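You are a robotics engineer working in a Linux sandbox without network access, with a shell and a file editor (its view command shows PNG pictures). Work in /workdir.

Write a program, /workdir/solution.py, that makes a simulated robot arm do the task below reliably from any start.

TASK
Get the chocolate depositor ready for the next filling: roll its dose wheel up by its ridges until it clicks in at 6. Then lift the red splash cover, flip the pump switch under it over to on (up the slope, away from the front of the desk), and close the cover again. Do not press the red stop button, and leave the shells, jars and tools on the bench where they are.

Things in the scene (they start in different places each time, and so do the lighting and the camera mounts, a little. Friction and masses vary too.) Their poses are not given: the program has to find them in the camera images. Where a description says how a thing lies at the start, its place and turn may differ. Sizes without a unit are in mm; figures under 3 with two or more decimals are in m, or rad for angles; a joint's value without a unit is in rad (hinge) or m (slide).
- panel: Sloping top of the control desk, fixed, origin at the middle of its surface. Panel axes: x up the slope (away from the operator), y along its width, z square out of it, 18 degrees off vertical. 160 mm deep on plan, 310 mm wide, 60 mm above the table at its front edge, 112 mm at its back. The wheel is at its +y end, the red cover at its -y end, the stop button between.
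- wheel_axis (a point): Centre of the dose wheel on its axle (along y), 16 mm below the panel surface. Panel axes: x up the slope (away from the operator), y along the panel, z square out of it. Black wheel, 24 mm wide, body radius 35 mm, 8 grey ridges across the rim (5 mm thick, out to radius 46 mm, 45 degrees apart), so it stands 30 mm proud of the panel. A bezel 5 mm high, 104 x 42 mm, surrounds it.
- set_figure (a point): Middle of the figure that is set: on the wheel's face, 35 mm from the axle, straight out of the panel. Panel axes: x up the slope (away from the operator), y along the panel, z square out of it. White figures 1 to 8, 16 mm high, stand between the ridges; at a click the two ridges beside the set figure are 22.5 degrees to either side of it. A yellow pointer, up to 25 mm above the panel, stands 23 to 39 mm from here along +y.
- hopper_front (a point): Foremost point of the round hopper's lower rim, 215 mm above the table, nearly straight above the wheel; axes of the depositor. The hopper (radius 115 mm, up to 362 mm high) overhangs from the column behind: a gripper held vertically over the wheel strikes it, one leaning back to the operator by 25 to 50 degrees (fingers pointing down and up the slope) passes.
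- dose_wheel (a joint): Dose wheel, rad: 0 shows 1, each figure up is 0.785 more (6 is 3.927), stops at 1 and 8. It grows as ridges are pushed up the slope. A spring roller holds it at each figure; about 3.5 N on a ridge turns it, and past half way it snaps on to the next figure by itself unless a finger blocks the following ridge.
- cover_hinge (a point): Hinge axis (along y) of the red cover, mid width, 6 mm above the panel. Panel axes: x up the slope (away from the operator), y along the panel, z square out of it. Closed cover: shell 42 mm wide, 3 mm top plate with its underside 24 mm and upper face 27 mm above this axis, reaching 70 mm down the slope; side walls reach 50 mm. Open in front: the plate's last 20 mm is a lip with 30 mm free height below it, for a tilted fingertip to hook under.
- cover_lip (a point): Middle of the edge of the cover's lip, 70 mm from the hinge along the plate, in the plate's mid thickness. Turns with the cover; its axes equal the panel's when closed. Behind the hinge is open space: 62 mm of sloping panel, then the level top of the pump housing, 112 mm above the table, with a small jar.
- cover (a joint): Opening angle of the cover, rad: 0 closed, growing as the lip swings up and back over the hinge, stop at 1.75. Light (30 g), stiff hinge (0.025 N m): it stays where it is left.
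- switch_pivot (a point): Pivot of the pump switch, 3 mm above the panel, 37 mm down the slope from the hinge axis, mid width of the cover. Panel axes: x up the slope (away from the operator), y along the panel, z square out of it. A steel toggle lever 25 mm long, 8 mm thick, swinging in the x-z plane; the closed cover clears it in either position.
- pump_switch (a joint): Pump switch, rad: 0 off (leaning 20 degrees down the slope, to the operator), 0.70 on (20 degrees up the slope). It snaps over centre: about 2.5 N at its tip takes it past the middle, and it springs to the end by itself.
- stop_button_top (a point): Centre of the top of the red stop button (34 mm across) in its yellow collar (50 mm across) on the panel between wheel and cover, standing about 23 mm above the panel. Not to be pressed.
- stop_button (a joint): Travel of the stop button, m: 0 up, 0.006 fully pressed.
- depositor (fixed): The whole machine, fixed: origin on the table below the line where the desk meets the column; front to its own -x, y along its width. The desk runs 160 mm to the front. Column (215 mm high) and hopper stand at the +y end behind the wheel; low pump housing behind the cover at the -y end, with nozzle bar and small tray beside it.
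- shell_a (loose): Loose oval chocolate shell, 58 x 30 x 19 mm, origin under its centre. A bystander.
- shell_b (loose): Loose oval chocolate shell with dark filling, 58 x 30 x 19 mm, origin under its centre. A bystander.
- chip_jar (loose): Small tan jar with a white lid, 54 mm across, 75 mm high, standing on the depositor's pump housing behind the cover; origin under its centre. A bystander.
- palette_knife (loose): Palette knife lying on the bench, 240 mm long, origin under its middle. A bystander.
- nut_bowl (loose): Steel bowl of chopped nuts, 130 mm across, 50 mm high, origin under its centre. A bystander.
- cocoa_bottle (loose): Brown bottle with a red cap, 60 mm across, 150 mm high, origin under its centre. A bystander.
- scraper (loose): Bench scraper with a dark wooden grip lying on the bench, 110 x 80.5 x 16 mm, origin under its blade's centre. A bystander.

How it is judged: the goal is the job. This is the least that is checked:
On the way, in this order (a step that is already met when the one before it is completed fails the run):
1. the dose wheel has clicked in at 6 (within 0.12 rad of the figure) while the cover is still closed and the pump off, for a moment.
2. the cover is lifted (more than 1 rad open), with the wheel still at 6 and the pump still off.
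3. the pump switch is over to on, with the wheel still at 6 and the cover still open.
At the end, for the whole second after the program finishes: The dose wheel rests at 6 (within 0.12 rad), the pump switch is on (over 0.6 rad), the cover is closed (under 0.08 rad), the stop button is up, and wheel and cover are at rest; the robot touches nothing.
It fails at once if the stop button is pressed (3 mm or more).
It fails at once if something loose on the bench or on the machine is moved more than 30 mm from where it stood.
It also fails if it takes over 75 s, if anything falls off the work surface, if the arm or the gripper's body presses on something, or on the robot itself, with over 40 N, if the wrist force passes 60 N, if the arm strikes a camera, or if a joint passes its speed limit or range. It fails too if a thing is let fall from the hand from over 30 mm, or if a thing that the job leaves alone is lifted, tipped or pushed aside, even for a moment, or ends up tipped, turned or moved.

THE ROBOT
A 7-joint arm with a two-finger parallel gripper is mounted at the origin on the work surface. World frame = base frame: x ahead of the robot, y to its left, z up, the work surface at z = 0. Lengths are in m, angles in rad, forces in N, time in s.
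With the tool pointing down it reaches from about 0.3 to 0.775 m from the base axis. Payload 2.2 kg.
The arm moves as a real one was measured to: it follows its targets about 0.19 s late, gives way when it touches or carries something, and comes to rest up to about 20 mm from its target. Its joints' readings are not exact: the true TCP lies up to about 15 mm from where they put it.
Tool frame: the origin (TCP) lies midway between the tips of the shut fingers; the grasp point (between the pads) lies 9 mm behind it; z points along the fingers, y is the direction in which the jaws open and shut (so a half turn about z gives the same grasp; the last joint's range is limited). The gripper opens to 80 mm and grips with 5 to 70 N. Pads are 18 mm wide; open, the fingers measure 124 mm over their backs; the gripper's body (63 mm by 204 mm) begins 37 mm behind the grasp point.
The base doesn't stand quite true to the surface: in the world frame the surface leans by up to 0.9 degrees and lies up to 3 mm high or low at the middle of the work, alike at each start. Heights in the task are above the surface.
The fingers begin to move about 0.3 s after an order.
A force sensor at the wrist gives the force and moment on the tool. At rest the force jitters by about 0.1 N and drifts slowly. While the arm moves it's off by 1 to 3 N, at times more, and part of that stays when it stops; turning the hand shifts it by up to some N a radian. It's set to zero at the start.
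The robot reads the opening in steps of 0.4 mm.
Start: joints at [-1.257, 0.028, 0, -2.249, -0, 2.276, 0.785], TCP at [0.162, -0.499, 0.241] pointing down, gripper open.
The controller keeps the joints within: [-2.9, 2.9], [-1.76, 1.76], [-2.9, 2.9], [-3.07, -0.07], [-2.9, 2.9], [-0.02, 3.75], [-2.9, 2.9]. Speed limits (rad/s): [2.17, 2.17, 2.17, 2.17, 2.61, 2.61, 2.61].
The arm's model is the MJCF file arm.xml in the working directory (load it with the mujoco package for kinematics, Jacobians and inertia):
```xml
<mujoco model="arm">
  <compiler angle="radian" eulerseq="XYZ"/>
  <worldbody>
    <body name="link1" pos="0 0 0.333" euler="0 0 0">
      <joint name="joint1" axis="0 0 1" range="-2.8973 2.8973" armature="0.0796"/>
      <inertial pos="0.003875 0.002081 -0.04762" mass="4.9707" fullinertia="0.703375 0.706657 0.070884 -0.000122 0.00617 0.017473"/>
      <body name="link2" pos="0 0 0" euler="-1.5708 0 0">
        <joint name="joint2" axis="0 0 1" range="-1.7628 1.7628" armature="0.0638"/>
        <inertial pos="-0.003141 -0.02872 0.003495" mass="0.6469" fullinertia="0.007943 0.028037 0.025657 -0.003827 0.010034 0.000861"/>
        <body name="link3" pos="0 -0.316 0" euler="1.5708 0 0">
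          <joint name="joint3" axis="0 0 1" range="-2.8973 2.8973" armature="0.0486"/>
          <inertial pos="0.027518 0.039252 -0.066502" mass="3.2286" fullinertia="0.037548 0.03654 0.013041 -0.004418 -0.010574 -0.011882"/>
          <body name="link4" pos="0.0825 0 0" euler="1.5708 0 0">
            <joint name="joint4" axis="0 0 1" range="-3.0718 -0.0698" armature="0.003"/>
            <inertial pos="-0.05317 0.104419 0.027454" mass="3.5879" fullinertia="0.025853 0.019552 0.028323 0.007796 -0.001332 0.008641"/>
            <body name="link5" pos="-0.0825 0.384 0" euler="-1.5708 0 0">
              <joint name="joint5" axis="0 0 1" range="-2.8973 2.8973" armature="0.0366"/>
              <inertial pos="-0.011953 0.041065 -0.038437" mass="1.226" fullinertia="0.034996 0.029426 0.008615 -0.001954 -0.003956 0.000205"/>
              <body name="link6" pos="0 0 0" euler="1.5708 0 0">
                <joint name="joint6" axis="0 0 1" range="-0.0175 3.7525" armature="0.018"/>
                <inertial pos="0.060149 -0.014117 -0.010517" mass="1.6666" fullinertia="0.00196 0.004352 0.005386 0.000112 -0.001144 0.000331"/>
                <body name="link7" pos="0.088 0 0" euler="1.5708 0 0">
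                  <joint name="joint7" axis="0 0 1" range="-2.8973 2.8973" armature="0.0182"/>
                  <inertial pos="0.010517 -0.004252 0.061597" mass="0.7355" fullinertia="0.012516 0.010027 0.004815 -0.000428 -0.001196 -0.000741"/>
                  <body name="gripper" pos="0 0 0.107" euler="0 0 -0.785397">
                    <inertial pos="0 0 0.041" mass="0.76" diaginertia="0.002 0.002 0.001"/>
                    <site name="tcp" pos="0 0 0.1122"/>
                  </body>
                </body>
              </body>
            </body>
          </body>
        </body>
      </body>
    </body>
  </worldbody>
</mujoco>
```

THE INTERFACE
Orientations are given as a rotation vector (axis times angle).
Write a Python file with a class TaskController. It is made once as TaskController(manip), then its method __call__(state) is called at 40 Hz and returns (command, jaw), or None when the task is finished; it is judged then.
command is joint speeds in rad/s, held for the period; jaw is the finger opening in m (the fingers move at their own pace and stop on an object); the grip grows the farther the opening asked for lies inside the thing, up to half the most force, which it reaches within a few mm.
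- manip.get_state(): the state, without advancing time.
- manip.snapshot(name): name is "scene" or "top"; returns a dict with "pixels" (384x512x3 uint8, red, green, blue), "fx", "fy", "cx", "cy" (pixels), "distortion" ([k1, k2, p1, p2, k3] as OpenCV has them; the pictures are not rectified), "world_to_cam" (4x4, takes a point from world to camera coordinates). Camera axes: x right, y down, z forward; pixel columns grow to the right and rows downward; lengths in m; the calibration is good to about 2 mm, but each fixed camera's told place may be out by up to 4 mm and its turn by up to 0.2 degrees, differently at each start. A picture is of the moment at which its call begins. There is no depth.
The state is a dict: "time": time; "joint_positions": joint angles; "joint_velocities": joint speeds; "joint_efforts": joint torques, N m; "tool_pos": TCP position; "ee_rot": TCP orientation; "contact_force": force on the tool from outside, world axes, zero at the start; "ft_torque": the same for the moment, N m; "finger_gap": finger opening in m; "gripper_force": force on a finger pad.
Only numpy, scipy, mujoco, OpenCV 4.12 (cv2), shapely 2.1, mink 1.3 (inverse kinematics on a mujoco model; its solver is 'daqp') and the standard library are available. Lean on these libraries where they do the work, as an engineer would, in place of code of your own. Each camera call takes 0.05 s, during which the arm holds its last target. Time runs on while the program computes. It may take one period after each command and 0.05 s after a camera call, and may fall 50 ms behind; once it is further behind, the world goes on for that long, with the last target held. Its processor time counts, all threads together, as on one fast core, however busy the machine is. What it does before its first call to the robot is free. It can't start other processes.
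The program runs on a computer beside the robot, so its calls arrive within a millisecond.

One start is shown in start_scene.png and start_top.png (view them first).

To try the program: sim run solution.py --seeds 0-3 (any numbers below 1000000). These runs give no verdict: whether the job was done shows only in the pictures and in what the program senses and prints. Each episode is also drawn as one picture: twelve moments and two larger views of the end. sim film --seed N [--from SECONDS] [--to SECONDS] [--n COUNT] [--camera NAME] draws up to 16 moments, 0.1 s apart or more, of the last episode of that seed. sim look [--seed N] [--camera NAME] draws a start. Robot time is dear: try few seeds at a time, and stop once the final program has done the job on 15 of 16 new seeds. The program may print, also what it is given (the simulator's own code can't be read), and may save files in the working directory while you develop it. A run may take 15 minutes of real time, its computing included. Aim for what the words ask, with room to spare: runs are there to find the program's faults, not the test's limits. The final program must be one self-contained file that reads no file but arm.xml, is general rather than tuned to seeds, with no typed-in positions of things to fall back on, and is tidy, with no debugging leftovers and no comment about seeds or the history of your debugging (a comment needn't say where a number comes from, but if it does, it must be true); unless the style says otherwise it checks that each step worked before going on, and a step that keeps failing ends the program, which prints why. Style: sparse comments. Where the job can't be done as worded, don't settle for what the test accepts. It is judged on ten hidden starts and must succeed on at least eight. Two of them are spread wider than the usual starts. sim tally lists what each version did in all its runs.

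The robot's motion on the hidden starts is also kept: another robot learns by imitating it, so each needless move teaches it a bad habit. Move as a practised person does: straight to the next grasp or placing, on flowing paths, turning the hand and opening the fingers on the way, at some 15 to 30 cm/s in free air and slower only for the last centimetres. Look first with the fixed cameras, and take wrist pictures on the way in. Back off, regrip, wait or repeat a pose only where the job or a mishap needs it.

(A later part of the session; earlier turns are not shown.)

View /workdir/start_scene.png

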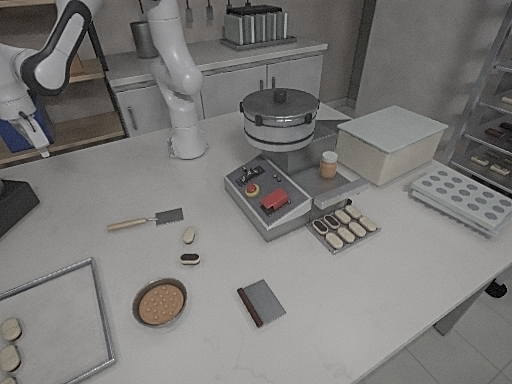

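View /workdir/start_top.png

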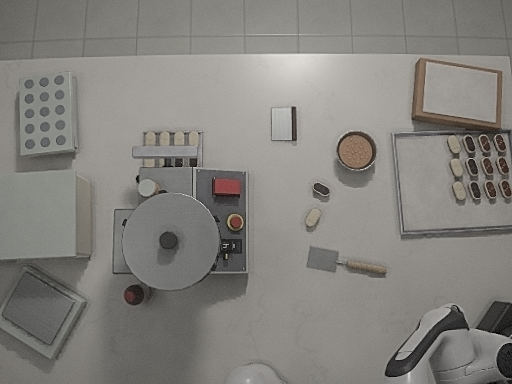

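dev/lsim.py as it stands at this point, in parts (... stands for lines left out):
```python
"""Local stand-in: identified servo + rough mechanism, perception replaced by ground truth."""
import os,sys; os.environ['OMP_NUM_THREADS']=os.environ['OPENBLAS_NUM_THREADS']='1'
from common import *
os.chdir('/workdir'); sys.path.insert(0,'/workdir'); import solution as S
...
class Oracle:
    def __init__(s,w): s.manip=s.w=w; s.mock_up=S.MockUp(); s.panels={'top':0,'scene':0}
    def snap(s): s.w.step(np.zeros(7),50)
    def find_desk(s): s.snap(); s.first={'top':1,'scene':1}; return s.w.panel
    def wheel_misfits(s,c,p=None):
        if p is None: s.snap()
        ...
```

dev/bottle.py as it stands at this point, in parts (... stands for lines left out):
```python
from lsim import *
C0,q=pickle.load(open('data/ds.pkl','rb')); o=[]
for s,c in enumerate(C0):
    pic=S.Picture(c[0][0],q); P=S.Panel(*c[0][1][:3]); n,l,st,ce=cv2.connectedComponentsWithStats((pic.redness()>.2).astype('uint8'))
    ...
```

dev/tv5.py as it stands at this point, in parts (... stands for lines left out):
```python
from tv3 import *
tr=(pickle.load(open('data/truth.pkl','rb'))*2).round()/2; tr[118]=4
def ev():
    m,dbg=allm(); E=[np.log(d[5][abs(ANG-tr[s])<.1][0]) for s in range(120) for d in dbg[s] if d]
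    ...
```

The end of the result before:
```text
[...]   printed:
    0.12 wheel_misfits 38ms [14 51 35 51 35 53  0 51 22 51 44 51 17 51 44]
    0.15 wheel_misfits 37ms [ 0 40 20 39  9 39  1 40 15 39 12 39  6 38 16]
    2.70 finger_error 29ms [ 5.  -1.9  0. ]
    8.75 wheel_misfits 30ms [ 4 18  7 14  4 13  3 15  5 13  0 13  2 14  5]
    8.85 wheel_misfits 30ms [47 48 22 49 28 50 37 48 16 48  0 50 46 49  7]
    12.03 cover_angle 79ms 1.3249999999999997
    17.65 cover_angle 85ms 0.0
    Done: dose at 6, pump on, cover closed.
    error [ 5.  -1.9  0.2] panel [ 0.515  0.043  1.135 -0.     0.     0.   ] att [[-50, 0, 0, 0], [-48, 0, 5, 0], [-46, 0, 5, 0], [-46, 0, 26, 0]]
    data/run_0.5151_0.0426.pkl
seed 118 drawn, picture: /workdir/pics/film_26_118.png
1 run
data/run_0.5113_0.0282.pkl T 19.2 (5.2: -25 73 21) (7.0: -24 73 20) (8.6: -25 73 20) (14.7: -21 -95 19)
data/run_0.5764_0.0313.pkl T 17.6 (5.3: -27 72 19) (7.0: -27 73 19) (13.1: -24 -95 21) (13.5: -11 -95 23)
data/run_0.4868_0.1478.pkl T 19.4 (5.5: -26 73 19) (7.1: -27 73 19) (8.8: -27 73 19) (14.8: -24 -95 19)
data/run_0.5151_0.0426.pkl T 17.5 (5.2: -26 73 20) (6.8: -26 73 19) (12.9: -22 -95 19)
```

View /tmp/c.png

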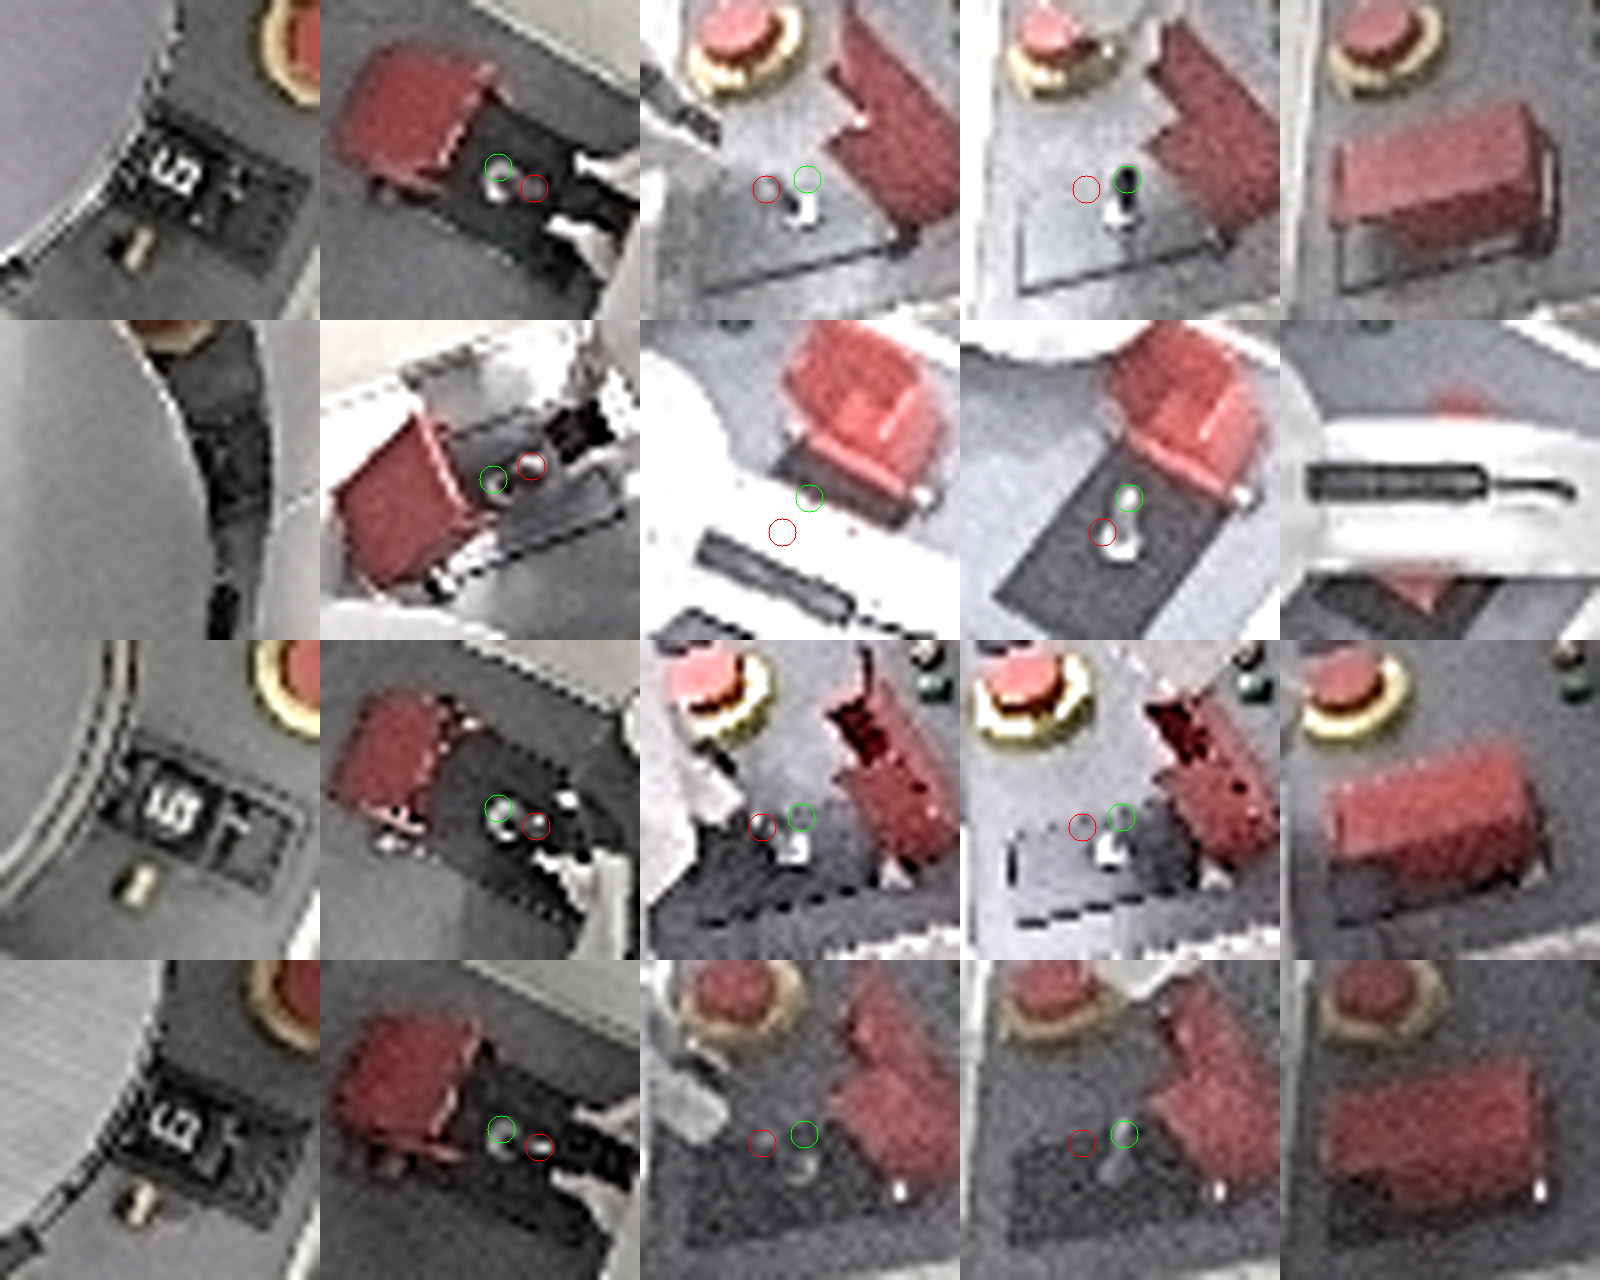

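```bash
cd /workdir/dev; cat > prof.py <<'E'
from replay import *
d=pickle.load(open(sys.argv[1],'rb')); log=d['log']; g=lambda k:np.array([l[k] for l in log]); P=S.Panel(*d['panels']['top']); t=g('time'); E=g('edge'); F=g('contact_force')@P.axes
v=np.linalg.norm(np.gradient(g('tool_pos'),t,axis=0),axis=1)*100
plot(t,[('cm/s',v),('F',(F-np.median(F,0)).clip(-10,10)),('qv',g('joint_velocities'))],H=230); a=cv2.imread('/tmp/a.png')
im=np.full((650,1800,3),255,'uint8')
for k,ox in ((E[:,1]>0,650),(E[:,1]<=0,1400)):
    k&=t>2.3
    for p in E[k]: cv2.circle(im,(int(ox+p[0]*4.5),int(600-p[2]*4.5)),2,(200,0,0),-1)
    cv2.line(im,(ox-378,600),(ox+378,600),(0,0,0))
cv2.circle(im,(650-45,672),157,(0,0,0)); cv2.circle(im,(650-45,672),207,(150,150,150)); cv2.rectangle(im,(1400-216,600-148),(1400+117,600-135),(0,0,255))
cv2.imwrite('/tmp/a.png',np.vstack([a,im]))
E
python prof.py data/run_0.5113_0.0282.pkl
```

View /tmp/a.png

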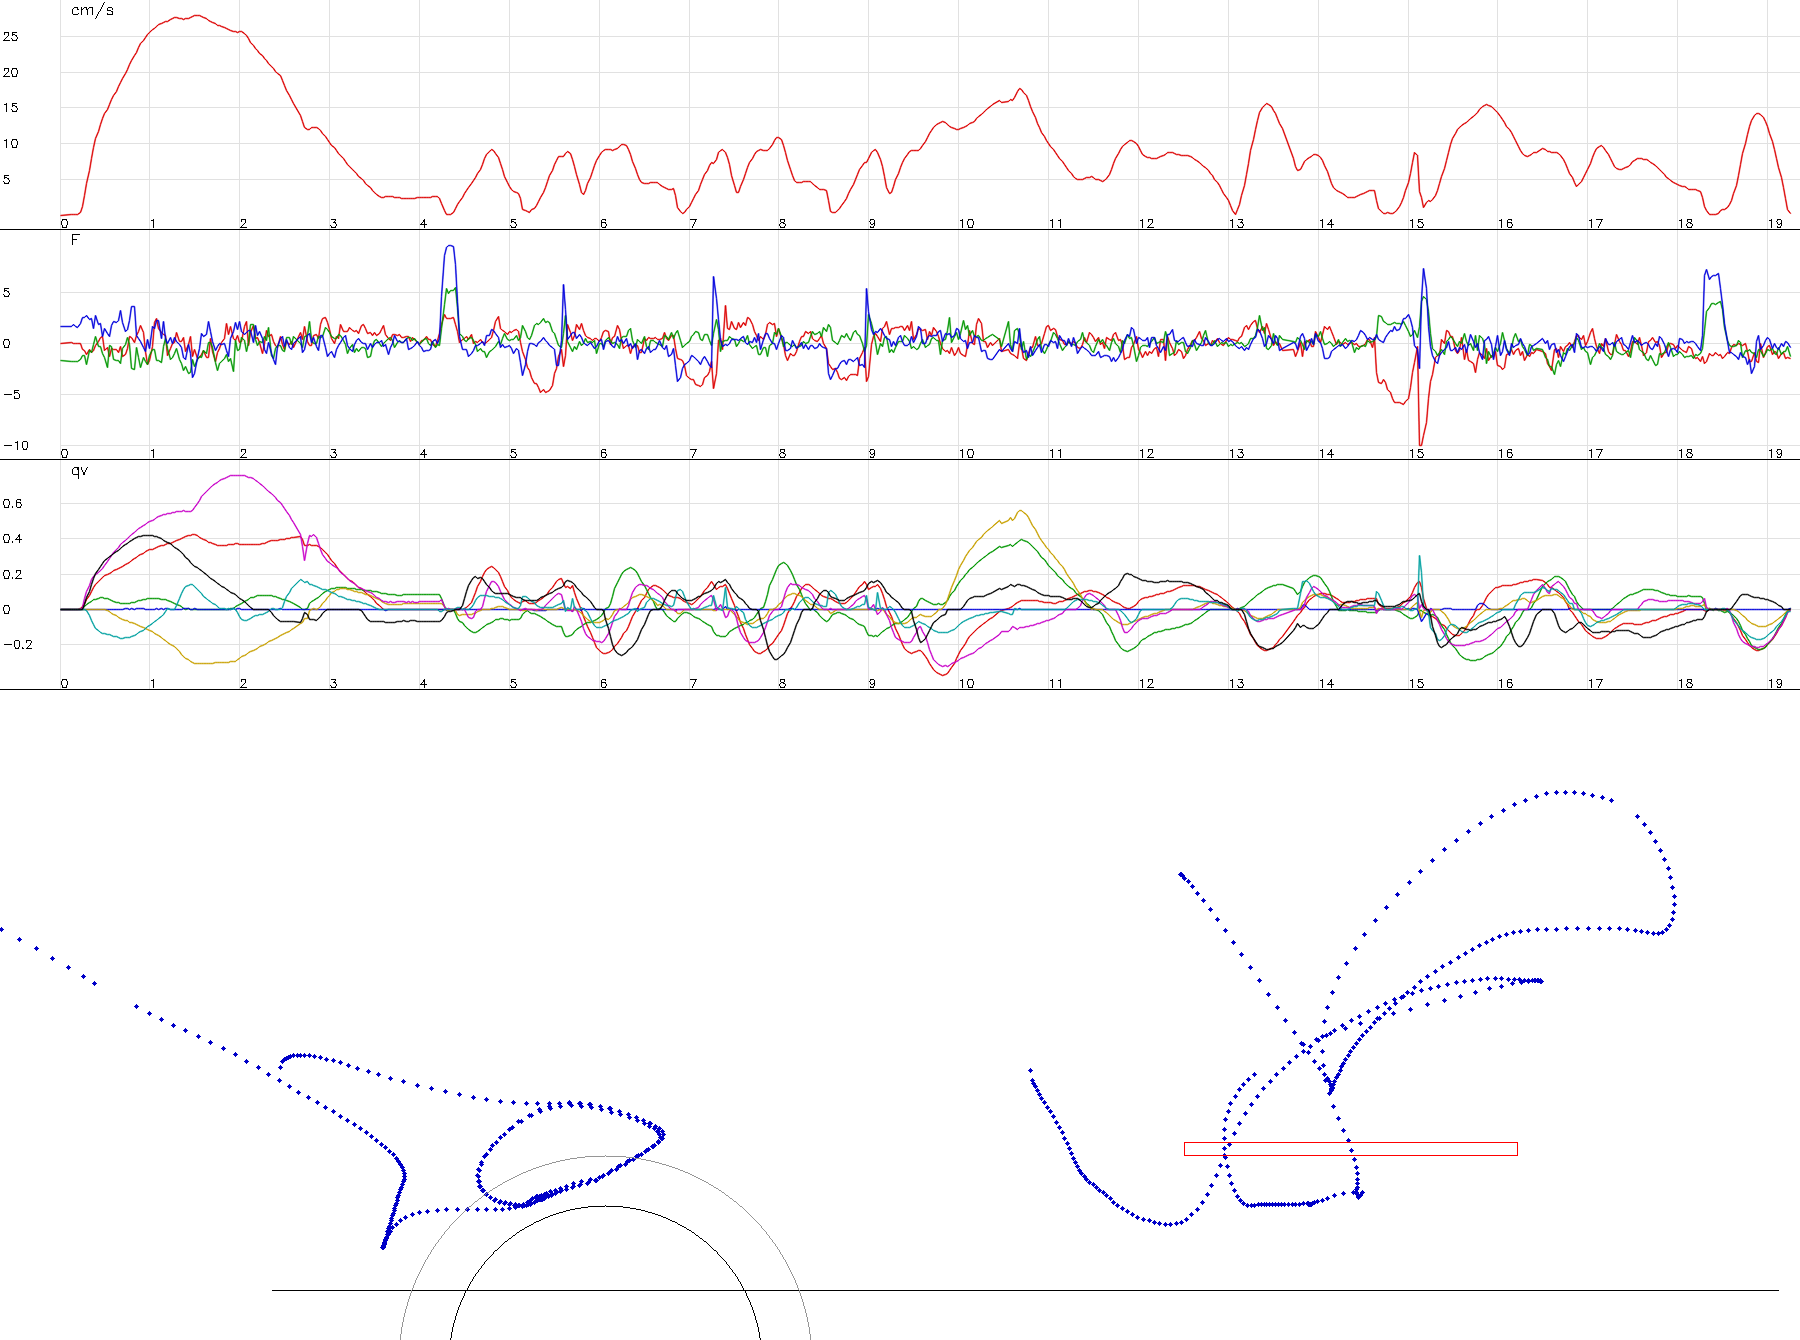

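```bash
cd /workdir; python - <<'E'
s=open('solution.py').read()
a=s.index("class PlateOutline:"); b=s.index("class MockUp:"); c=s.index("class Window:")
po,mk=s[a:b],s[b:c]
i=po.index("    def __init__"); j=po.index("    def edge")
po=po[:i]+'''    def __init__(self, mock_up):
        self.mock_up = mock_up
        a, b, z = FACE_PLATE
        sides = [((-a, -140), (-a, 140), (-1, 0), 36), ((a, -140), (a, 70), (1, 0), 27),
                 ((-68, -b), (68, -b), (0, -1), 18), ((-68, b), (55, b), (0, 1), 18)]
        self.points = np.vstack([np.linspace((*p, z), (*q, z), n) for p, q, _, n in sides])
        self.outward = np.vstack([np.tile((*d, 0.), (n, 1)) for _, _, d, n in sides])

'''+po[j:]
po=po.replace('''    def edge(self, picture, panel):
        pixels, along, out = (picture.project(panel.to_world(self.points + step))
                              for step in (0, np.cross([0, 0, 1], self.outward), self.outward))
''','''    def edge(self, picture, panel):
        """The outline's points that are in view, their pixels and their outward normals in the picture."""
        self.mock_up.pose(panel, picture.joints)
        kinds, _, _ = self.mock_up.cast(picture.eye, picture.rays(picture.project(panel.to_world(self.points))))
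        in_view = np.isin(kinds, ['panel', 'nothing'])
        points, outward = self.points[in_view], self.outward[in_view]
        pixels, along, out = (picture.project(panel.to_world(points + step))
                              for step in (0, np.cross([0, 0, 1], outward), outward))
''').replace("return pixels, normals * np.sign","return points, pixels, normals * np.sign")
po=po.replace("""            pixels, normals = self.edge(picture, panel)
            inner, outer = (sample(picture.grey""","""            _, pixels, normals = self.edge(picture, panel)
            inner, outer = (sample(picture.grey""").replace("-.3, .6).mean(1)","-.3, .6).sum(1)")
po=po.replace("""            pixels, normals = self.edge(picture, panel)
            inner, outer = (sample(picture.light""","""            points, pixels, normals = self.edge(picture, panel)
            inner, outer = (sample(picture.light""").replace("Panel(*pose).to_world(self.points)","Panel(*pose).to_world(points)").replace("self.level_weight","keep_level").replace("def refine(self, picture, panel)","def refine(self, picture, panel, keep_level)")
po=po.replace("def find_by_cover(self, picture):","def find_by_cover(self, picture, redness):").replace("picture.redness() > .14","picture.redness() > redness").replace("guesses, 2.25))","guesses, 2.25), 5000)").replace("[panel], 6))","[panel], 6), 30)")
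po=po.replace("        in_view = np.isin(kinds, ['panel', 'nothing'])\n","        in_view = kinds != 'hopper'\n")
s=s[:a]+mk+po+s[c:]
s=s.replace("self.outlines = {'top': PlateOutline(-75, -20, 5000), 'scene': PlateOutline(60, 50, 30)}","self.outline = PlateOutline(self.mock_up)").replace("for camera in self.outlines}","for camera in ('top', 'scene')}").replace("self.outlines['top'].find_by_cover(self.first['top'])","self.outline.find_by_cover(self.first['top'], redness)").replace("self.outlines['scene']","self.outline").replace("def find_desk(self)","def find_desk(self, redness)")
s=s.replace("""        for _ in range(TRIES):
            self.panel = self.eyes.find_desk()""","""        for redness in (.14, .07, .24):
            self.panel = self.eyes.find_desk(redness)""")
s=s.replace("under_lip(0, (-20, 0, 0))","under_lip(0, (-20, 0, 4))").replace("self.cover, (-20, 0, 0))","self.cover, (-20, 0, 4))").replace("(.4, hand.under_lip(self.cover, (-2, 0, 0)))","(.33, hand.under_lip(self.cover, (-2, 0, 3)))")
s=s.replace("[(.3, -43, 33), (.25, -25, 35)]","[(.3, -43, 34), (.25, -25, 36)]").replace("(.35, away), (.6, passing), (.8,","(.32, away), (.52, passing), (.72,").replace(".25 + way / .17",".2 + way / .18")
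s=s.replace("hand, speed = self.flipping, .03\n","hand, speed, met = self.flipping, .03, PIVOT[0] - 3\n").replace("rest, met, home = np.median(self.forces, axis=0), None, False","rest, home = np.median(self.forces, axis=0), False").replace("met = x if met is None else met","met = min(met, x)")
s=s.replace("""        hand = self.closing
""","""        hand, self.cover = self.closing, max(self.cover, COVER_OPEN - .03)
""")
s=s.replace("            if self.cover > .4:\n                way = [*leave","            if self.cover > .4:\n                way = [*leave")
open('solution.py','w').write(s)
E
sed -i 's/def find_desk(s)/def find_desk(s,r)/' dev/lsim.py; cd dev; cat > tv6.py <<'E'
import os; os.environ['OMP_NUM_THREADS']=os.environ['OPENBLAS_NUM_THREADS']='1'
from replay import *
import time
C0,q=pickle.load(open('data/ds.pkl','rb')); tr=(pickle.load(open('data/truth.pkl','rb'))*2).round()/2; tr[118]=4; e=S.Eyes(None); Mg=[];Dp=[];Tt=[]
for s,c in enumerate(C0):
    pt,ps=S.Picture(c[0][0],q),S.Picture(c[1][0],q); t=time.time(); P=e.outline.find_by_cover(pt,.14); Tt.append(time.time()-t)
    if not P: print(s,'no top'); continue
    Dp.append(P.pose[:3]-c[0][1][:3])
    P2=e.outline.find_near(ps,P) if s<16 else S.Panel(*c[1][1])
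    if not P2: print(s,'no scene'); continue
    if s>=16: P=S.Panel(*c[0][1])
    e.panels=dict(top=P,scene=P2); m=e.wheel_misfits('top',pt)+e.wheel_misfits('scene',ps); k=S.SETTINGS==tr[s]; Mg.append(m[~k&(S.SETTINGS<6)].min()-m[k][0])
print(len(Mg),np.sort(Mg)[:8],np.abs(Dp[:16]).max(0),np.abs(Dp).max(0),np.mean(Tt))
E
python tv6.py; python t2.py; python t1.py | cut -c1-150; cat ../solution.py
```

```text
120 [ 6.4843  9.1874 14.7755 15.7673 16.0028 16.1956 16.3714 17.7989] [0.0014 0.0013 0.0018] [0.0121 0.0112 0.0201] 0.07598050038019816
{'fault': 'drop0'} Done: dose at 6, pump on, cover closed. [22.55  6.01 -0.    0.7 ] open 1.38 [3. 4. 5. 6.] F 15 {}
{'fault': 'drop5'} Done: dose at 6, pump on, cover closed. [22.55  6.01 -0.    0.7 ] open 1.38 [3. 4. 5. 6.] F 15 {}
{'fault': 'swback'} Done: dose at 6, pump on, cover closed. [19.05  6.01 -0.    0.7 ] open 1.36 [3. 4. 5. 6.] F 15 {}
{'fault': 'ajar'} Done: dose at 6, pump on, cover closed. [21.43  6.01 -0.    0.7 ] open 1.36 [3. 4. 5. 6.] F 15 {}
{'fault': 'reopen'} Done: dose at 6, pump on, cover closed. [22.88  6.01  0.    0.7 ] open 1.36 [3. 4. 5. 6.] F 15 {}
{'fault': 'wide'} Done: dose at 6, pump on, cover closed. [19.03  6.01 -0.    0.7 ] open 1.75 [3. 4. 5. 6.] F 15 {}
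{'fault': 'slip'} Done: dose at 6, pump on, cover closed. [23.08  6.01 -0.    0.7 ] open 1.36 [3. 4. 5. 6. 5. 6.] F 15 {}
{'fault': 'over'} Done: dose at 6, pump on, cover closed. [23.78  5.99 -0.    0.7 ] open 1.36 [3. 4. 5. 6. 7. 6.] F 20 {}
{'fault': 'high'} Done: dose at 6, pump on, cover closed. [24.88  6.01 -0.    0.7 ] open 1.36 [3. 4. 5. 6.] F 15 {}
{'start': 2.5} Done: dose at 6, pump on, cover closed. [23.18  6.01 -0.    0.7 ] open 1.36 [2.5 4.  5.  6. ] F 20 {}
{'start': 3.5} Done: dose at 6, pump on, cover closed. [21.48  6.01 -0.    0.7 ] open 1.36 [3.5 5.  6. ] F 20 {}
{'verr': (0, 6, 0)} Done: dose at 6, pump on, cover closed. [18.75  6.   -0.    0.7 ] open 1.46 [3. 4. 5. 6.] F 18 {('pad', 'bezel'): 18, ('finger', 'bezel'): 18}
{'verr': (0, -6, 0)} Done: dose at 6, pump on, cover closed. [19.38  6.    0.    0.7 ] open 1.26 [3. 4. 5. 6.] F 19 {}
(0.55, 0.08, 1.57) Done: dose at 6, pump on, cove [19.08  6.01 -0.    0.7 ] plan 0.01 [[-50, 0, 0, 0], [-48, 0, 5, 0], [-46, 0, 5, 0], [-46, 0, 26, 0]
    {} {('btn', 'hand'): 22, ('hop', 'hand'): 28} [7. 3. 5.] 1.17 at 7.5 j6
(0.48, 0.17, 1.1) Done: dose at 6, pump on, cove [19.23  6.   -0.    0.7 ] plan 0.02 [[-50, 0, 0, 0], [-48, 0, 5, 0], [-46, 0, 5, 0], [-46, 0, 26, 0]]
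    {} {('btn', 'hand'): 22, ('hop', 'hand'): 24} [7. 4. 4.] 1.02 at 2.4 j4
(0.6, -0.02, 1.85) Done: dose at 6, pump on, cove [18.98  6.02  0.    0.7 ] plan 0.19 [[-50, 0, 0, 0], [-45, -3, 5, 0], [-46, 0, 5, 0], [-46, 0, 26, 0
    {} {('btn', 'hand'): 23, ('hop', 'arm'): 24, ('hop', 'hand'): 27} [6. 5. 4.] 1.58 at 7.4 j6
(0.48, -0.05, 1.1) Done: dose at 6, pump on, cove [18.5   6.02 -0.    0.7 ] plan 0.01 [[-50, 0, 0, 0], [-48, 0, 5, 0], [-46, 0, 5, 0], [-46, 0, 26, 0]
    {} {('btn', 'hand'): 22, ('hop', 'hand'): 28} [6. 3. 5.] 1.36 at 7.0 j6
(0.64, 0.19, 2.0) Done: dose at 6, pump on, cove [19.6   6.01  0.    0.7 ] plan 0.78 [[-50, 0, 0, 0], [-47, -14, 11, 4], [-43, -8, -8, 15], [-38, -1, 
    {} {('btn', 'hand'): 12, ('hop', 'arm'): 22, ('hop', 'hand'): 20} [7. 5. 5.] 1.52 at 9.8 j6
(0.48, 0.19, 2.0) Done: dose at 6, pump on, cove [19.3   6.01 -0.    0.7 ] plan 0.01 [[-50, 0, 0, 0], [-48, 0, 5, 0], [-46, 0, 5, 0], [-46, 0, 26, 0]]
    {} {('btn', 'hand'): 22, ('hop', 'hand'): 28} [7. 3. 5.] 1.68 at 7.7 j6
(0.64, 0.19, 1.05) Done: dose at 6, pump on, cove [19.45  6.01 -0.    0.7 ] plan 0.02 [[-50, 0, 0, 0], [-48, 0, 5, 0], [-46, 0, 5, 0], [-46, 0, 26, 0]
    {} {('btn', 'hand'): 23, ('hop', 'hand'): 26} [6. 4. 4.] 0.97 at 6.3 j6
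(0.62, -0.03, 1.95) Done: dose at 6, pump on, cove [19.05  6.01 -0.    0.7 ] plan 0.72 [[-50, 0, 0, 0], [-43, -12, 12, 11], [-45, -9, -11, 15], [-43, 
    {} {('btn', 'hand'): 17, ('hop', 'arm'): 20, ('hop', 'hand'): 19} [5. 4. 4.] 1.77 at 9.2 j6
(0.65, -0.06, 2.05) Stopped: the arm cannot reach  [18.7   6.01 -0.    0.7 ] plan 0.84 [[-46, -6, -1, -1], [-52, -18, 22, 62], [-60, -31, -41, 37], [-
    {('finger', 'bezel'): 5, ('hand', 'panel'): 6} {('hop', 'arm'): 10, ('btn', 'hand'): 8, ('hop', 'hand'): 18} [10. 14.  9.] 1.56 at 10.7 j2
(0.45, 0.2, 1.0) Done: dose at 6, pump on, cove [19.25  6.01 -0.    0.7 ] plan 0.08 [[-46, 3, 1, 0], [-48, 0, 5, 0], [-46, 0, 5, 0], [-46, 0, 26, 0]]
    {} {('btn', 'hand'): 24, ('hop', 'arm'): 22, ('hop', 'hand'): 24} [6. 4. 4.] 1.25 at 2.6 j4
(0.45, -0.08, 2.1) Done: dose at 6, pump on, cove [18.52  6.01 -0.    0.7 ] plan 0.01 [[-50, 0, 0, 0], [-48, 0, 5, 0], [-46, 0, 5, 0], [-46, 0, 26, 0]
    {} {('btn', 'hand'): 23, ('hop', 'hand'): 24} [5. 4. 4.] 1.81 at 7.0 j6
(0.65, 0.05, 1.8) Done: dose at 6, pump on, cove [19.23  6.02  0.    0.7 ] plan 0.37 [[-50, 0, 0, 0], [-43, -8, 11, -2], [-41, -5, 0, 7], [-46, -1, 26
    {} {('btn', 'hand'): 22, ('hop', 'arm'): 24, ('hop', 'hand'): 24} [7. 6. 5.] 1.64 at 9.4 j6
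"""Sets the depositor's dose wheel to 6 and switches its pump on under the splash cover.

The shut fingers act as one fingertip. Places on the desk are given in mm in panel axes
(x up the slope, y along the width, z out of it); everything else is in SI units.
"""
from collections import deque

import cv2
import mink
import mujoco
import numpy as np
from scipy.interpolate import CubicHermiteSpline, CubicSpline, PchipInterpolator
from scipy.ndimage import map_coordinates
from scipy.optimize import approx_fprime, least_squares
from scipy.spatial.transform import Rotation

MM = 1e-3
DT = 0.025

SLOPE = np.radians(18)
PANEL_HEIGHT = 0.086
FACE_PLATE = (75.6, 148.4, 2.5)  # half sizes and height of the dark plate's outline
AXLE = np.array([-10., 75., -16.])
HINGE = np.array([22., -95., 6.])
PIVOT = HINGE + (-37, 0, -3)
FINGERTIP = (9, 15, 0)  # half sizes of the shut fingers' end

CLICK = np.pi / 4
DOSE = 6
SETTINGS = np.arange(1, 8.1, .5)  # the wheel can also stand balanced between two figures
SEGMENTS = {1: 'bc', 2: 'abdeg', 3: 'abcdg', 4: 'bcfg', 5: 'acdfg', 6: 'acdefg', 7: 'abc', 8: 'abcdefg'}
COVER_OPEN = 1.35
TRIES = 3


class StepFailed(Exception):
    pass


def about_y(angle):
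    cos, sin = np.cos(angle), np.sin(angle)
    return np.array([[cos, 0, sin], [0, 1, 0], [-sin, 0, cos]])


def square(steps):
    return np.stack(np.meshgrid(steps, steps), -1).reshape(-1, 2)


def box_corners(low, high):
    return np.stack(np.meshgrid(*zip(low, high)), -1).reshape(-1, 3)


class Panel:
    """The panel's pose in the world."""

    def __init__(self, x, y, yaw, rise=0., tilt_x=0., tilt_y=0.):
        self.pose = np.array([x, y, yaw, rise, tilt_x, tilt_y])
        self.heading = Rotation.from_euler('z', yaw)
        self.origin = np.array([x, y, PANEL_HEIGHT + rise])
        self.axes = Rotation.from_euler('XYZ', [tilt_x, tilt_y, yaw]).as_matrix() @ about_y(-SLOPE)

    def to_world(self, points):
        return np.asarray(points) * MM @ self.axes.T + self.origin

    def from_world(self, points):
        return (points - self.origin) @ self.axes / MM


class Picture:
    def __init__(self, shot, joints):
        self.joints = joints
        self.rgb = shot['pixels'].astype(np.float32)
        self.grey = sharp = cv2.cvtColor(self.rgb, cv2.COLOR_RGB2GRAY)
        for _ in range(4):  # takes out the camera's sharpening
            self.grey = (sharp + .85 * cv2.GaussianBlur(self.grey, (7, 7), 1.15)) / 1.85
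        self.light = (self.grey / 100) ** 2
        self.lens = np.array([[shot['fx'], 0, shot['cx']], [0, shot['fy'], shot['cy']], [0, 0, 1]])
        self.distortion = np.asarray(shot['distortion'], float)
        self.rotation, self.shift = np.hsplit(np.asarray(shot['world_to_cam'])[:3], [3])
        self.eye = -self.rotation.T @ self.shift.ravel()

    def project(self, points):
        local = points.reshape(-1, 3) @ self.rotation.T + self.shift.T
        pixels, _ = cv2.projectPoints(local, np.zeros(3), np.zeros(3), self.lens, self.distortion)
        return pixels.reshape(*points.shape[:-1], 2)

    def rays(self, pixels):
        flat = cv2.undistortPoints(np.reshape(pixels, (-1, 1, 2)).astype(float), self.lens, self.distortion)
        rays = np.c_[flat[:, 0], np.ones(len(flat))] @ self.rotation
        return rays / np.linalg.norm(rays, axis=1, keepdims=True)

    def at_height(self, pixel, height):
        ray = self.rays(pixel)[0]
        return self.eye + ray * (height - self.eye[2]) / ray[2]

    def redness(self):
        red, green, blue = cv2.split(self.rgb)
        return (red - green - 1.5 * np.abs(green - blue)) / (red + 20)


def regress(layers, seen, restraint=1e-3):
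    """Weights and squared errors for many fits at once; layers are (fit, layer, pixel)."""
    moments = layers @ seen[..., None].astype(float)
    weights = np.linalg.solve(layers @ layers.swapaxes(1, 2) + np.eye(layers.shape[1]) * restraint, moments)
    return weights[..., 0], np.sum(seen ** 2, axis=-1) - np.sum(weights * moments, axis=(1, 2))


def sample(image, pixels):
    return map_coordinates(image, [pixels[..., 1], pixels[..., 0]], order=1, mode='nearest')


class MockUp:
    """Simple shapes of the desk and the arm, ray cast to tell what each pixel should show."""

    ROBOT = ['arm', 'hand', 'finger', 'pad']
    SHAPE = mujoco.mjtGeom

    def __init__(self):
        spec = mujoco.MjSpec.from_file('arm.xml')
        self.build_arm(spec)
        self.build_desk(spec)
        self.model = spec.compile()
        self.data = mujoco.MjData(self.model)
        self.kinds = np.array([self.model.geom(i).name.split()[0] for i in range(self.model.ngeom)] + ['nothing'])

    def box(self, body, kind, middle, half, turn=(0, 0, 0)):
        body.add_geom(name=f'{kind} {middle}', type=self.SHAPE.mjGEOM_BOX, pos=np.multiply(middle, MM),
                      size=np.multiply(half, MM), quat=Rotation.from_rotvec(turn).as_quat(scalar_first=True))

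    def rod(self, body, kind, start, end, radius, rounded=False):
        body.add_geom(name=f'{kind} {start}', fromto=np.r_[start, end] * MM, size=[radius * MM, 0, 0],
                      type=self.SHAPE.mjGEOM_CAPSULE if rounded else self.SHAPE.mjGEOM_CYLINDER)

    def build_arm(self, spec):
        self.rod(spec.body('link1'), 'trunk', (0, 0, -250), (0, 0, 0), 80, rounded=True)
        for link, start, end, radius in [
                ('link5', (0, 0, -384), (0, 0, -230), 60), ('link5', (0, 55, -200), (0, 88, -20), 40),
                ('link5', (0, 76, 0), (0, 0, 0), 54), ('link7', (0, 0, -40), (0, 0, 75), 48)]:
            self.rod(spec.body(link), 'arm', start, end, radius, rounded=True)
        hand = spec.body('gripper').add_body(pos=spec.site('tcp').pos)
        self.box(hand, 'hand', (0, 0, -79), (19, 102, 33))
        self.box(hand, 'hand', (0, 0, -97), (30, 102, 17))
        self.box(hand, 'pad', (0, 0, -8.5), (8.8, 9.3, 8.5))
        for side in (-1, 1):
            self.box(hand, 'finger', (0, side * 12.2, -8.5), (8.8, 2.9, 8.5))
            self.box(hand, 'finger', (0, side * 17, -25), (9.5, 2.9, 10.5), (side * .52, 0, 0))
            self.box(hand, 'finger', (0, side * 18.5, -40), (10.5, 6.5, 7))

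    def build_desk(self, spec):
        desk = spec.worldbody.add_body(mocap=True)
        self.box(desk, 'panel', (0, 0, -5), (84, 155, 5))
        self.rod(desk, 'hopper', about_y(SLOPE) @ (100, 75, 129), about_y(SLOPE) @ (100, 75, 249), 120)
        self.rod(desk, 'button', (-38, 6, 0), (-38, 6, 23), 17)
        self.box(desk, 'bezel', AXLE + (0, 0, 18.5), (52, 21, 2.5))
        self.box(desk, 'pointer', AXLE + (0, 31, 29), (3, 8, 12))
        wheel, cover = (desk.add_body(pos=axis * MM) for axis in (AXLE, HINGE))
        for body in (wheel, cover):
            body.add_joint(axis=(0, 1, 0))
        self.rod(wheel, 'wheel', (0, -12, 0), (0, 12, 0), 35)
        for angle in CLICK * np.array([-1.5, -.5, .5, 1.5]):
            self.box(wheel, 'ridge', about_y(angle) @ (0, 0, 40), (2.5, 12, 6), (0, angle, 0))
        for slot in (-1, 0, 1):
            angle = -slot * CLICK
            self.box(wheel, f'figure{slot}', about_y(angle) @ (0, 0, 35.7), (8.5, 6, .5), (0, angle, 0))
        self.box(cover, 'cover', (-33, 0, 25.5), (37, 21, 1.5))
        self.box(cover, 'cover', (2.5, 0, 11), (1.5, 21, 14))
        for side in (-1, 1):
            self.box(cover, 'cover', (-23, side * 19.5, 10), (27, 1.5, 14))

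    def pose(self, panel, joints, wheel=0., cover=0.):
        self.data.qpos[:] = np.r_[joints, wheel, cover]
        self.data.mocap_pos[0] = panel.origin
        self.data.mocap_quat[0] = Rotation.from_matrix(panel.axes).as_quat(scalar_first=True)
        mujoco.mj_kinematics(self.model, self.data)
        mujoco.mj_comPos(self.model, self.data)

    def gap(self, kinds, other):
        """The least distance in mm between parts of the kinds and the other part."""
        other, = np.flatnonzero(self.kinds == other)
        return min(mujoco.mj_geomDistance(self.model, self.data, geom, other, .06, None)
                   for geom in np.flatnonzero(np.isin(self.kinds, kinds))) / MM

    def cast(self, eye, rays):
        """The kind of part that each ray meets, where, and the surface normal there."""
        geoms, distances, normals = np.empty(len(rays), np.int32), np.empty(len(rays)), np.empty(rays.shape)
        mujoco.mj_multiRay(self.model, self.data, eye, rays.ravel(), None, True, -1,
                           geoms, distances, normals.ravel(), len(rays), 5.)
        return self.kinds[geoms], eye + rays * distances[:, None], normals


class PlateOutline:
    """Finds the panel by the dark face plate's edge against its bright border."""

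    def __init__(self, mock_up):
        self.mock_up = mock_up
        a, b, z = FACE_PLATE
        sides = [((-a, -140), (-a, 140), (-1, 0), 36), ((a, -140), (a, 70), (1, 0), 27),
                 ((-68, -b), (68, -b), (0, -1), 18), ((-68, b), (55, b), (0, 1), 18)]
        self.points = np.vstack([np.linspace((*p, z), (*q, z), n) for p, q, _, n in sides])
        self.outward = np.vstack([np.tile((*d, 0.), (n, 1)) for _, _, d, n in sides])

    def edge(self, picture, panel):
        """The outline's points that are in view, their pixels and their outward normals in the picture."""
        self.mock_up.pose(panel, picture.joints)
        kinds, _, _ = self.mock_up.cast(picture.eye, picture.rays(picture.project(panel.to_world(self.points))))
        in_view = kinds != 'hopper'
        points, outward = self.points[in_view], self.outward[in_view]
        pixels, along, out = (picture.project(panel.to_world(points + step))
                              for step in (0, np.cross([0, 0, 1], outward), outward))
        normals = (along - pixels)[:, ::-1] * [1, -1]
        normals /= np.linalg.norm(normals, axis=1, keepdims=True)
        return points, pixels, normals * np.sign(np.sum(normals * (out - pixels), axis=1, keepdims=True))

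    def search(self, picture, guesses, reach):
        """The best of the guessed panels, each slid up to `reach` pixels over the picture."""
        slides = square(np.arange(-reach, reach + .1, .75))[:, None]
        found = []
        for panel in guesses:
            _, pixels, normals = self.edge(picture, panel)
            inner, outer = (sample(picture.grey, pixels + slides + d * normals) for d in (-.8, .8))
            scores = np.clip((outer - inner) / (inner + 10), -.3, .6).sum(1)
            found.append((scores.max(), panel, slides[scores.argmax(), 0]))
< truncated lines 261-595 >
... for each of SETTINGS."""

    def __init__(self):
        self.doubt = np.where(SETTINGS < DOSE, 0., 30.)

    def see(self, misfits):
        self.doubt = self.doubt + misfits

    def stroke(self, direction, clicked):
        doubt = np.full(len(SETTINGS), 30.)
        for setting, cost in zip(SETTINGS, self.doubt - self.doubt.min()):
            if setting % 1:
                outcomes = {-.5: 8, .5: 5, 1.5: 0}
            else:
                outcomes = {0: 12 if clicked else 0, 1: 0, 2: 14}
            for clicks, surprise in outcomes.items():
                index = np.abs(SETTINGS - setting - direction * clicks).argmin()
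                doubt[index] = min(doubt[index], cost + surprise)
        self.doubt = doubt

    def setting(self):
        return SETTINGS[self.doubt.argmin()]

    def plausible(self):
        return SETTINGS[self.doubt < self.doubt.min() + 4]


class TaskController:
    """Each step is a generator that is advanced once a period. Waypoints are (seconds, pose)."""

    LANE = AXLE + (0, -2, 0)  # a little away from the pointer
    SHOWN = LANE + (-105, 0, 80)  # where the top camera sees the fingers on their way in
    FORCE_LIMIT = 25

    def __init__(self, manip):
        self.manip = manip
        self.eyes = Eyes(manip)
        self.arm = Arm()
        self.dial = Dial()
        self.cover = 0.
        self.error = np.zeros(3)  # joint-read minus true fingertip position
        self.forces = deque(maxlen=12)
        self.steps = self.run()

    def __call__(self, state):
        self.state = state
        self.forces.append(np.array(state['contact_force']))
        try:
            next(self.steps)
            return self.arm.command(self.manip.get_state()), 0.
        except StopIteration:
            return None
        except StepFailed as failure:
            print(f'Stopped: {failure}.')
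            return None

    def run(self):
        yield from self.survey()
        yield from self.set_dose()
        yield from self.open_cover()
        yield from self.switch_on()
        yield from self.close_cover()
        print('Done: dose at 6, pump on, cover closed.')

    def for_arm(self, pose):
        return np.r_[self.panel.to_world(pose[:3]) + self.error, pose[3:]]

    def plan(self, *waypoints):
        durations, poses = zip(*waypoints)
        return self.arm.plan(durations, [self.for_arm(pose) for pose in poses])

    def at_wheel(self, *waypoints):
        """Waypoints of the fingertip's leading edge from (seconds, x, z) about the axle."""
        return [(seconds, self.rolling.edge_at(self.LANE + (x, 0, z))) for seconds, x, z in waypoints]

    def edge(self):
        across = Rotation.from_rotvec(self.state['ee_rot']).apply([-FINGERTIP[0] * MM, 0, 0])
        return self.panel.from_world(self.state['tool_pos'] + across - self.error)

    def felt(self, rest):
        """The present force on the hand less `rest`, in panel axes."""
        return (np.median(list(self.forces)[-3:], axis=0) - rest) @ self.panel.axes

    def until(self, time):
        """Follows the plan up to `time`; returns the places passed and the forces met, in panel axes."""
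        rest, trace = np.median(self.forces, axis=0), []
        while not trace or self.arm.clock < time - DT / 2:
            yield
            force = self.felt(rest)
            if np.linalg.norm(force) > self.FORCE_LIMIT:
                raise StepFailed('the hand ran into something')
            trace.append([self.edge(), force])
        return np.swapaxes(trace, 0, 1)

    def survey(self):
        for redness in (.14, .07, .24):
            self.panel = self.eyes.find_desk(redness)
            if self.panel:
                break
        else:
            raise StepFailed('the control desk is not to be seen')
        self.choose_attitudes()
        self.arm.start(self.manip.get_state(), self.panel.heading)
        start, shown = self.arm.along(), self.for_arm(self.rolling.edge_at(self.SHOWN))
        middle = (start + shown) / 2
        middle[:2] *= (np.hypot(*start[:2]) + np.hypot(*shown[:2])) / 2 / np.hypot(*middle[:2])  # round the base
        seconds = np.linalg.norm(shown[:3] - start[:3]) / 2 / .28
        times = self.arm.plan([seconds + .35, seconds + .3, .9],
                              [middle, shown, self.for_arm(self.rolling.edge_at(self.LANE + (-55, 0, 58)))])
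        for camera in self.eyes.panels:
            yield
            self.dial.see(self.eyes.wheel_misfits(camera, self.eyes.first[camera]))
        yield from self.until(times[1])

    def choose_attitudes(self):
        self.rolling = self.clear_attitude((50, 0, 0, 0), (2, 3, 1.5, .5), lambda hand: [
            hand.edge_at(self.SHOWN), hand.edge_at(self.LANE + (9, 0, 50))])
        self.lifting = self.clear_attitude((48, 0, 5, 0), (1, 1, 1, .6), lambda hand: [
            hand.under_lip(0, (-20, 0, 4)), hand.under_lip(.3), hand.under_lip(COVER_OPEN)])
        elbow = np.degrees(self.lifting.angles[3])
        self.flipping = self.clear_attitude((46, 0, 5, elbow), (.7, 1, 2, 1), lambda hand: [
            hand.edge_at(PIVOT + (-27, 0, 20)), hand.edge_at(PIVOT + (5, 0, 18))])
        self.closing = self.clear_attitude((46, 0, 26, elbow), (1, 1, 1, 1), lambda hand: [
            hand.over_lip(COVER_OPEN, 9), hand.over_lip(0)])

    def clear_attitude(self, usual, weights, key_poses):
        """The attitude nearest the usual one that keeps the key poses clear and well within reach."""
        mock_up, solved = self.eyes.mock_up, {}

        def shortfalls(angles):
            short = [.15 * np.multiply(weights, angles - usual)]
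            for index, pose in enumerate(key_poses(Attitude(*angles))):
                guess = solved.get(index, np.array([-.3, .5, 0, -2, 1.1, 2.1, 1.3]))
                solved[index], miss = self.arm.kinematics.solve(self.panel.heading, self.for_arm(pose), guess)
                mock_up.pose(self.panel, solved[index])
                elbow, wrist = np.degrees(solved[index][3:5])
                short.append(np.maximum([
                    25 - mock_up.gap(['arm', 'hand'], 'hopper'), 22 - mock_up.gap(['hand'], 'button'),
                    25 - mock_up.gap(['arm', 'hand'], 'trunk'), elbow + 55, 2 * (-166 - elbow),
                    abs(wrist) - 145, miss / MM], 0))
            return np.concatenate(short)

        def slopes(angles):
            return approx_fprime(angles, shortfalls, .5)

        usual = np.array(usual, float)
        if shortfalls(usual).max() < 1:
            return Attitude(*usual)
        return Attitude(*least_squares(shortfalls, usual, slopes, x_scale=10, ftol=.02, max_nfev=10).x)

    def land(self):
        """Corrects the joint readings: sideways by the top camera, in height by landing on the panel."""
        for _ in range(2 * TRIES):
            sighted = self.eyes.finger_error()
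            if sighted:
                break
            yield from self.until(self.arm.clock + .2)
        else:
            raise StepFailed('the fingers are not to be seen')
        self.error, sight = sighted
        landing = self.for_arm(self.rolling.heel_at((-76, self.LANE[1], 0)))
        sink, speed = np.r_[sight, np.zeros(4)], .025
        above, = self.arm.plan([.95], [landing - .016 * sink], speed * sink)
        yield from self.until(above)
        below, = self.arm.plan([.036 / speed], [landing + .02 * sink], speed * sink)
        normal, landed = self.panel.axes[:, 2], False
        while not landed:
            if self.arm.clock > below:
                raise StepFailed('the fingers did not meet the panel')
            before = self.state
            yield
            sinking = (self.state['tool_pos'] - before['tool_pos']) @ sight / (self.state['time'] - before['time'])
            landed = (self.forces[-1] - np.median(self.forces, axis=0)) @ normal > 2.5 and sinking < .6 * speed
        self.error = self.error + sight * ((self.state['tool_pos'] - landing[:3]) @ normal) / (sight @ normal)

    def stroke(self, direction, entry):
        """Rolls the wheel by one click and ends above it; returns whether the click was felt."""
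        if direction > 0:
            push = [(.3, -13, 38), (.3, -2, 41.5), (.22, 7, 45), (.2, 6, 52), (.22, -9, 56), (.3, -28, 45)]
        else:
            push = [(.35, -2, 47), (.35, -13, 40.5), (.3, -21, 37), (.25, -29, 46), (.25, -30, 57), (.3, -15, 62)]
        times = self.plan(*self.at_wheel(*entry, *push))
        yield from self.until(times[len(entry) - 1])
        places, forces = yield from self.until(times[-2])
        x, _, z = (places - AXLE).T
        through = np.any((z < 47) & (x > 0 if direction > 0 else x < -14))
        clicked = through and np.max(-direction * forces[:, 0]) > 2
        self.dial.stroke(direction, clicked)
        return clicked

    def set_dose(self):
        entries = {1: [(.25, -27, 44), (.22, -23.5, 36)], -1: [(.55, 3, 61), (.35, 9, 51)]}
        direction, clicked = 1, False
        for attempt in range(TRIES + 1):
            if clicked:
                entry = [(1., -58, 58), *[(seconds + .15, x, z) for seconds, x, z in entries[direction]]]
            else:
                if attempt:
                    shown, = self.plan((1.1, self.rolling.edge_at(self.SHOWN)))
                    yield from self.until(shown)
                yield from self.land()
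                entry = [(.3, -43, 34), (.25, -25, 36)] if direction > 0 else [(.5, -42, 50), *entries[direction]]
            clicked = yield from self.stroke(direction, entry)
            while clicked and np.all(direction * (DOSE - self.dial.plausible()) > 0):
                clicked = yield from self.stroke(direction, entries[direction])
            yield from self.check_dose()
            if self.dial.setting() == DOSE:
                return
            direction = 1 if self.dial.setting() < DOSE else -1
        raise StepFailed(f'the dose wheel stays at {self.dial.setting():g}')

    def check_dose(self):
        """Reads the wheel on the way to the cover, halting there only if the setting is in doubt."""
        away = self.rolling.edge_at(self.LANE + (-47, -6, 62))
        passing = turning(self.rolling.edge_at((-82, -5, 48)), self.lifting, .5)
        if np.all(self.dial.plausible() == DOSE):
            times = self.plan((.32, away), (.52, passing), (.72, self.lifting.under_lip(0, (-20, 0, 4))))
        else:
            times = self.plan((.35, away), (.7, passing))
        yield from self.until(times[1] - .05)
        for camera in reversed(self.eyes.panels):
            self.dial.see(self.eyes.wheel_misfits(camera))
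            yield
            yield

    def look_at_cover(self, angles):
        self.cover = self.eyes.cover_angle(angles)
        if self.cover is None:
            clear, = self.plan((1., self.lifting.under_lip(1., (-85, 0, 10))))
            yield from self.until(clear + .1)
            self.cover = self.eyes.cover_angle(angles)
        if self.cover is None:
            raise StepFailed('the cover is not to be seen')

    def open_cover(self):
        hand = self.lifting
        for attempt in range(TRIES):
            deeper = np.array([2 * attempt, 0, 0])
            lift = [hand.under_lip(angle, deeper) for angle in np.linspace(self.cover, COVER_OPEN, 6)]
            if attempt:
                around, = self.plan((.8, hand.under_lip(self.cover, (-45, 0, 30))))
                yield from self.until(around)
            ready = hand.under_lip(self.cover, (-20, 0, 4))
            way = np.linalg.norm(self.for_arm(ready)[:3] - self.arm.along()[:3])
            times = self.plan((.2 + way / .18, ready), (.33, hand.under_lip(self.cover, (-2, 0, 3))),
                              *[(.24, pose) for pose in lift[1:-1]], (.4, lift[-1]))
            yield from self.until(times[-1])
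            times = self.plan((.5, turning(hand.under_lip(COVER_OPEN, (-48, 0, -12)), self.flipping, .4)),
                              (.45, self.flipping.edge_at(PIVOT + (-29, 0, 28))),
                              (.35, self.flipping.edge_at(PIVOT + (-21, 0, 18))))
            yield from self.until(times[0] + .1)
            yield from self.look_at_cover(np.r_[0:.9:.2, .95:1.76:.075])
            if self.cover > 1.12:
                return
        raise StepFailed('the cover will not open')

    def switch_on(self):
        """Pushes the lever over; it is on when it gives way and is then met again at its far stop."""
        hand, speed, met = self.flipping, .03, PIVOT[0] - 3
        for height in 18 - 2 * np.arange(TRIES):
            ready, beyond = (self.for_arm(hand.edge_at(PIVOT + (x, 0, height))) for x in (-18, 18))
            way = np.linalg.norm(ready[:3] - self.arm.along()[:3])
            forward = np.r_[speed * self.panel.axes[:, 0], np.zeros(4)]
            start, = self.arm.plan([.3 + way / .12], [ready], forward)
            yield from self.until(start)
            end, = self.arm.plan([.036 / speed], [beyond], forward)
            rest, home = np.median(self.forces, axis=0), False
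            while not home and self.arm.clock < end:
                yield
                x = self.edge()[0]
                if self.felt(rest)[0] < -2.2:
                    met = min(met, x)
                    home = x > met + 8 and x > PIVOT[0] - 4
            if home:
                return
            back = self.plan((.4, hand.edge_at(PIVOT + (-3, 0, 42))), (.5, hand.edge_at(PIVOT + (-32, 0, 40))))
            yield from self.until(back[-1])
        raise StepFailed('the pump switch will not go over')

    def close_cover(self):
        """Hooks over the lip and draws the cover down until its stop is felt."""
        hand, self.cover = self.closing, max(self.cover, COVER_OPEN - .03)
        leave = [(.4, turning(self.flipping.edge_at(PIVOT + (-5, 0, 40)), hand, .2))]
        for _ in range(TRIES):
            way = [(.7, hand.over_lip(self.cover, 14))]
            if self.cover > .4:
                way = [*leave, (.5, turning(hand.over_lip(self.cover, 9, (-48, 0, 16)), self.flipping, .3)),
                       (.38, hand.over_lip(self.cover, 9, (-12, 0, 22))), (.33, hand.over_lip(self.cover, 9))]
                pull = [hand.over_lip(angle) for angle in np.linspace(self.cover, .14, 5)[1:]]
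                way += zip((.45, .25, .25, .33), pull)
            times = self.plan(*way, (1., hand.over_lip(0, -9)))
            yield from self.until(times[-2])
            rest, seated = np.median(self.forces, axis=0), False
            while not seated and self.arm.clock < times[-1] + .2:
                yield
                seated = self.felt(rest)[2] > 3
            times = self.plan((.3, hand.over_lip(0, 8, (-2, 0, 0))), (.55, hand.over_lip(0, 48, (-32, 0, 0))))
            yield from self.until(times[-1] + .1)
            yield from self.look_at_cover(np.r_[0:1.76:.125])
            if seated and self.cover < .2:
                return
            leave = []
        raise StepFailed('the cover will not close')
```

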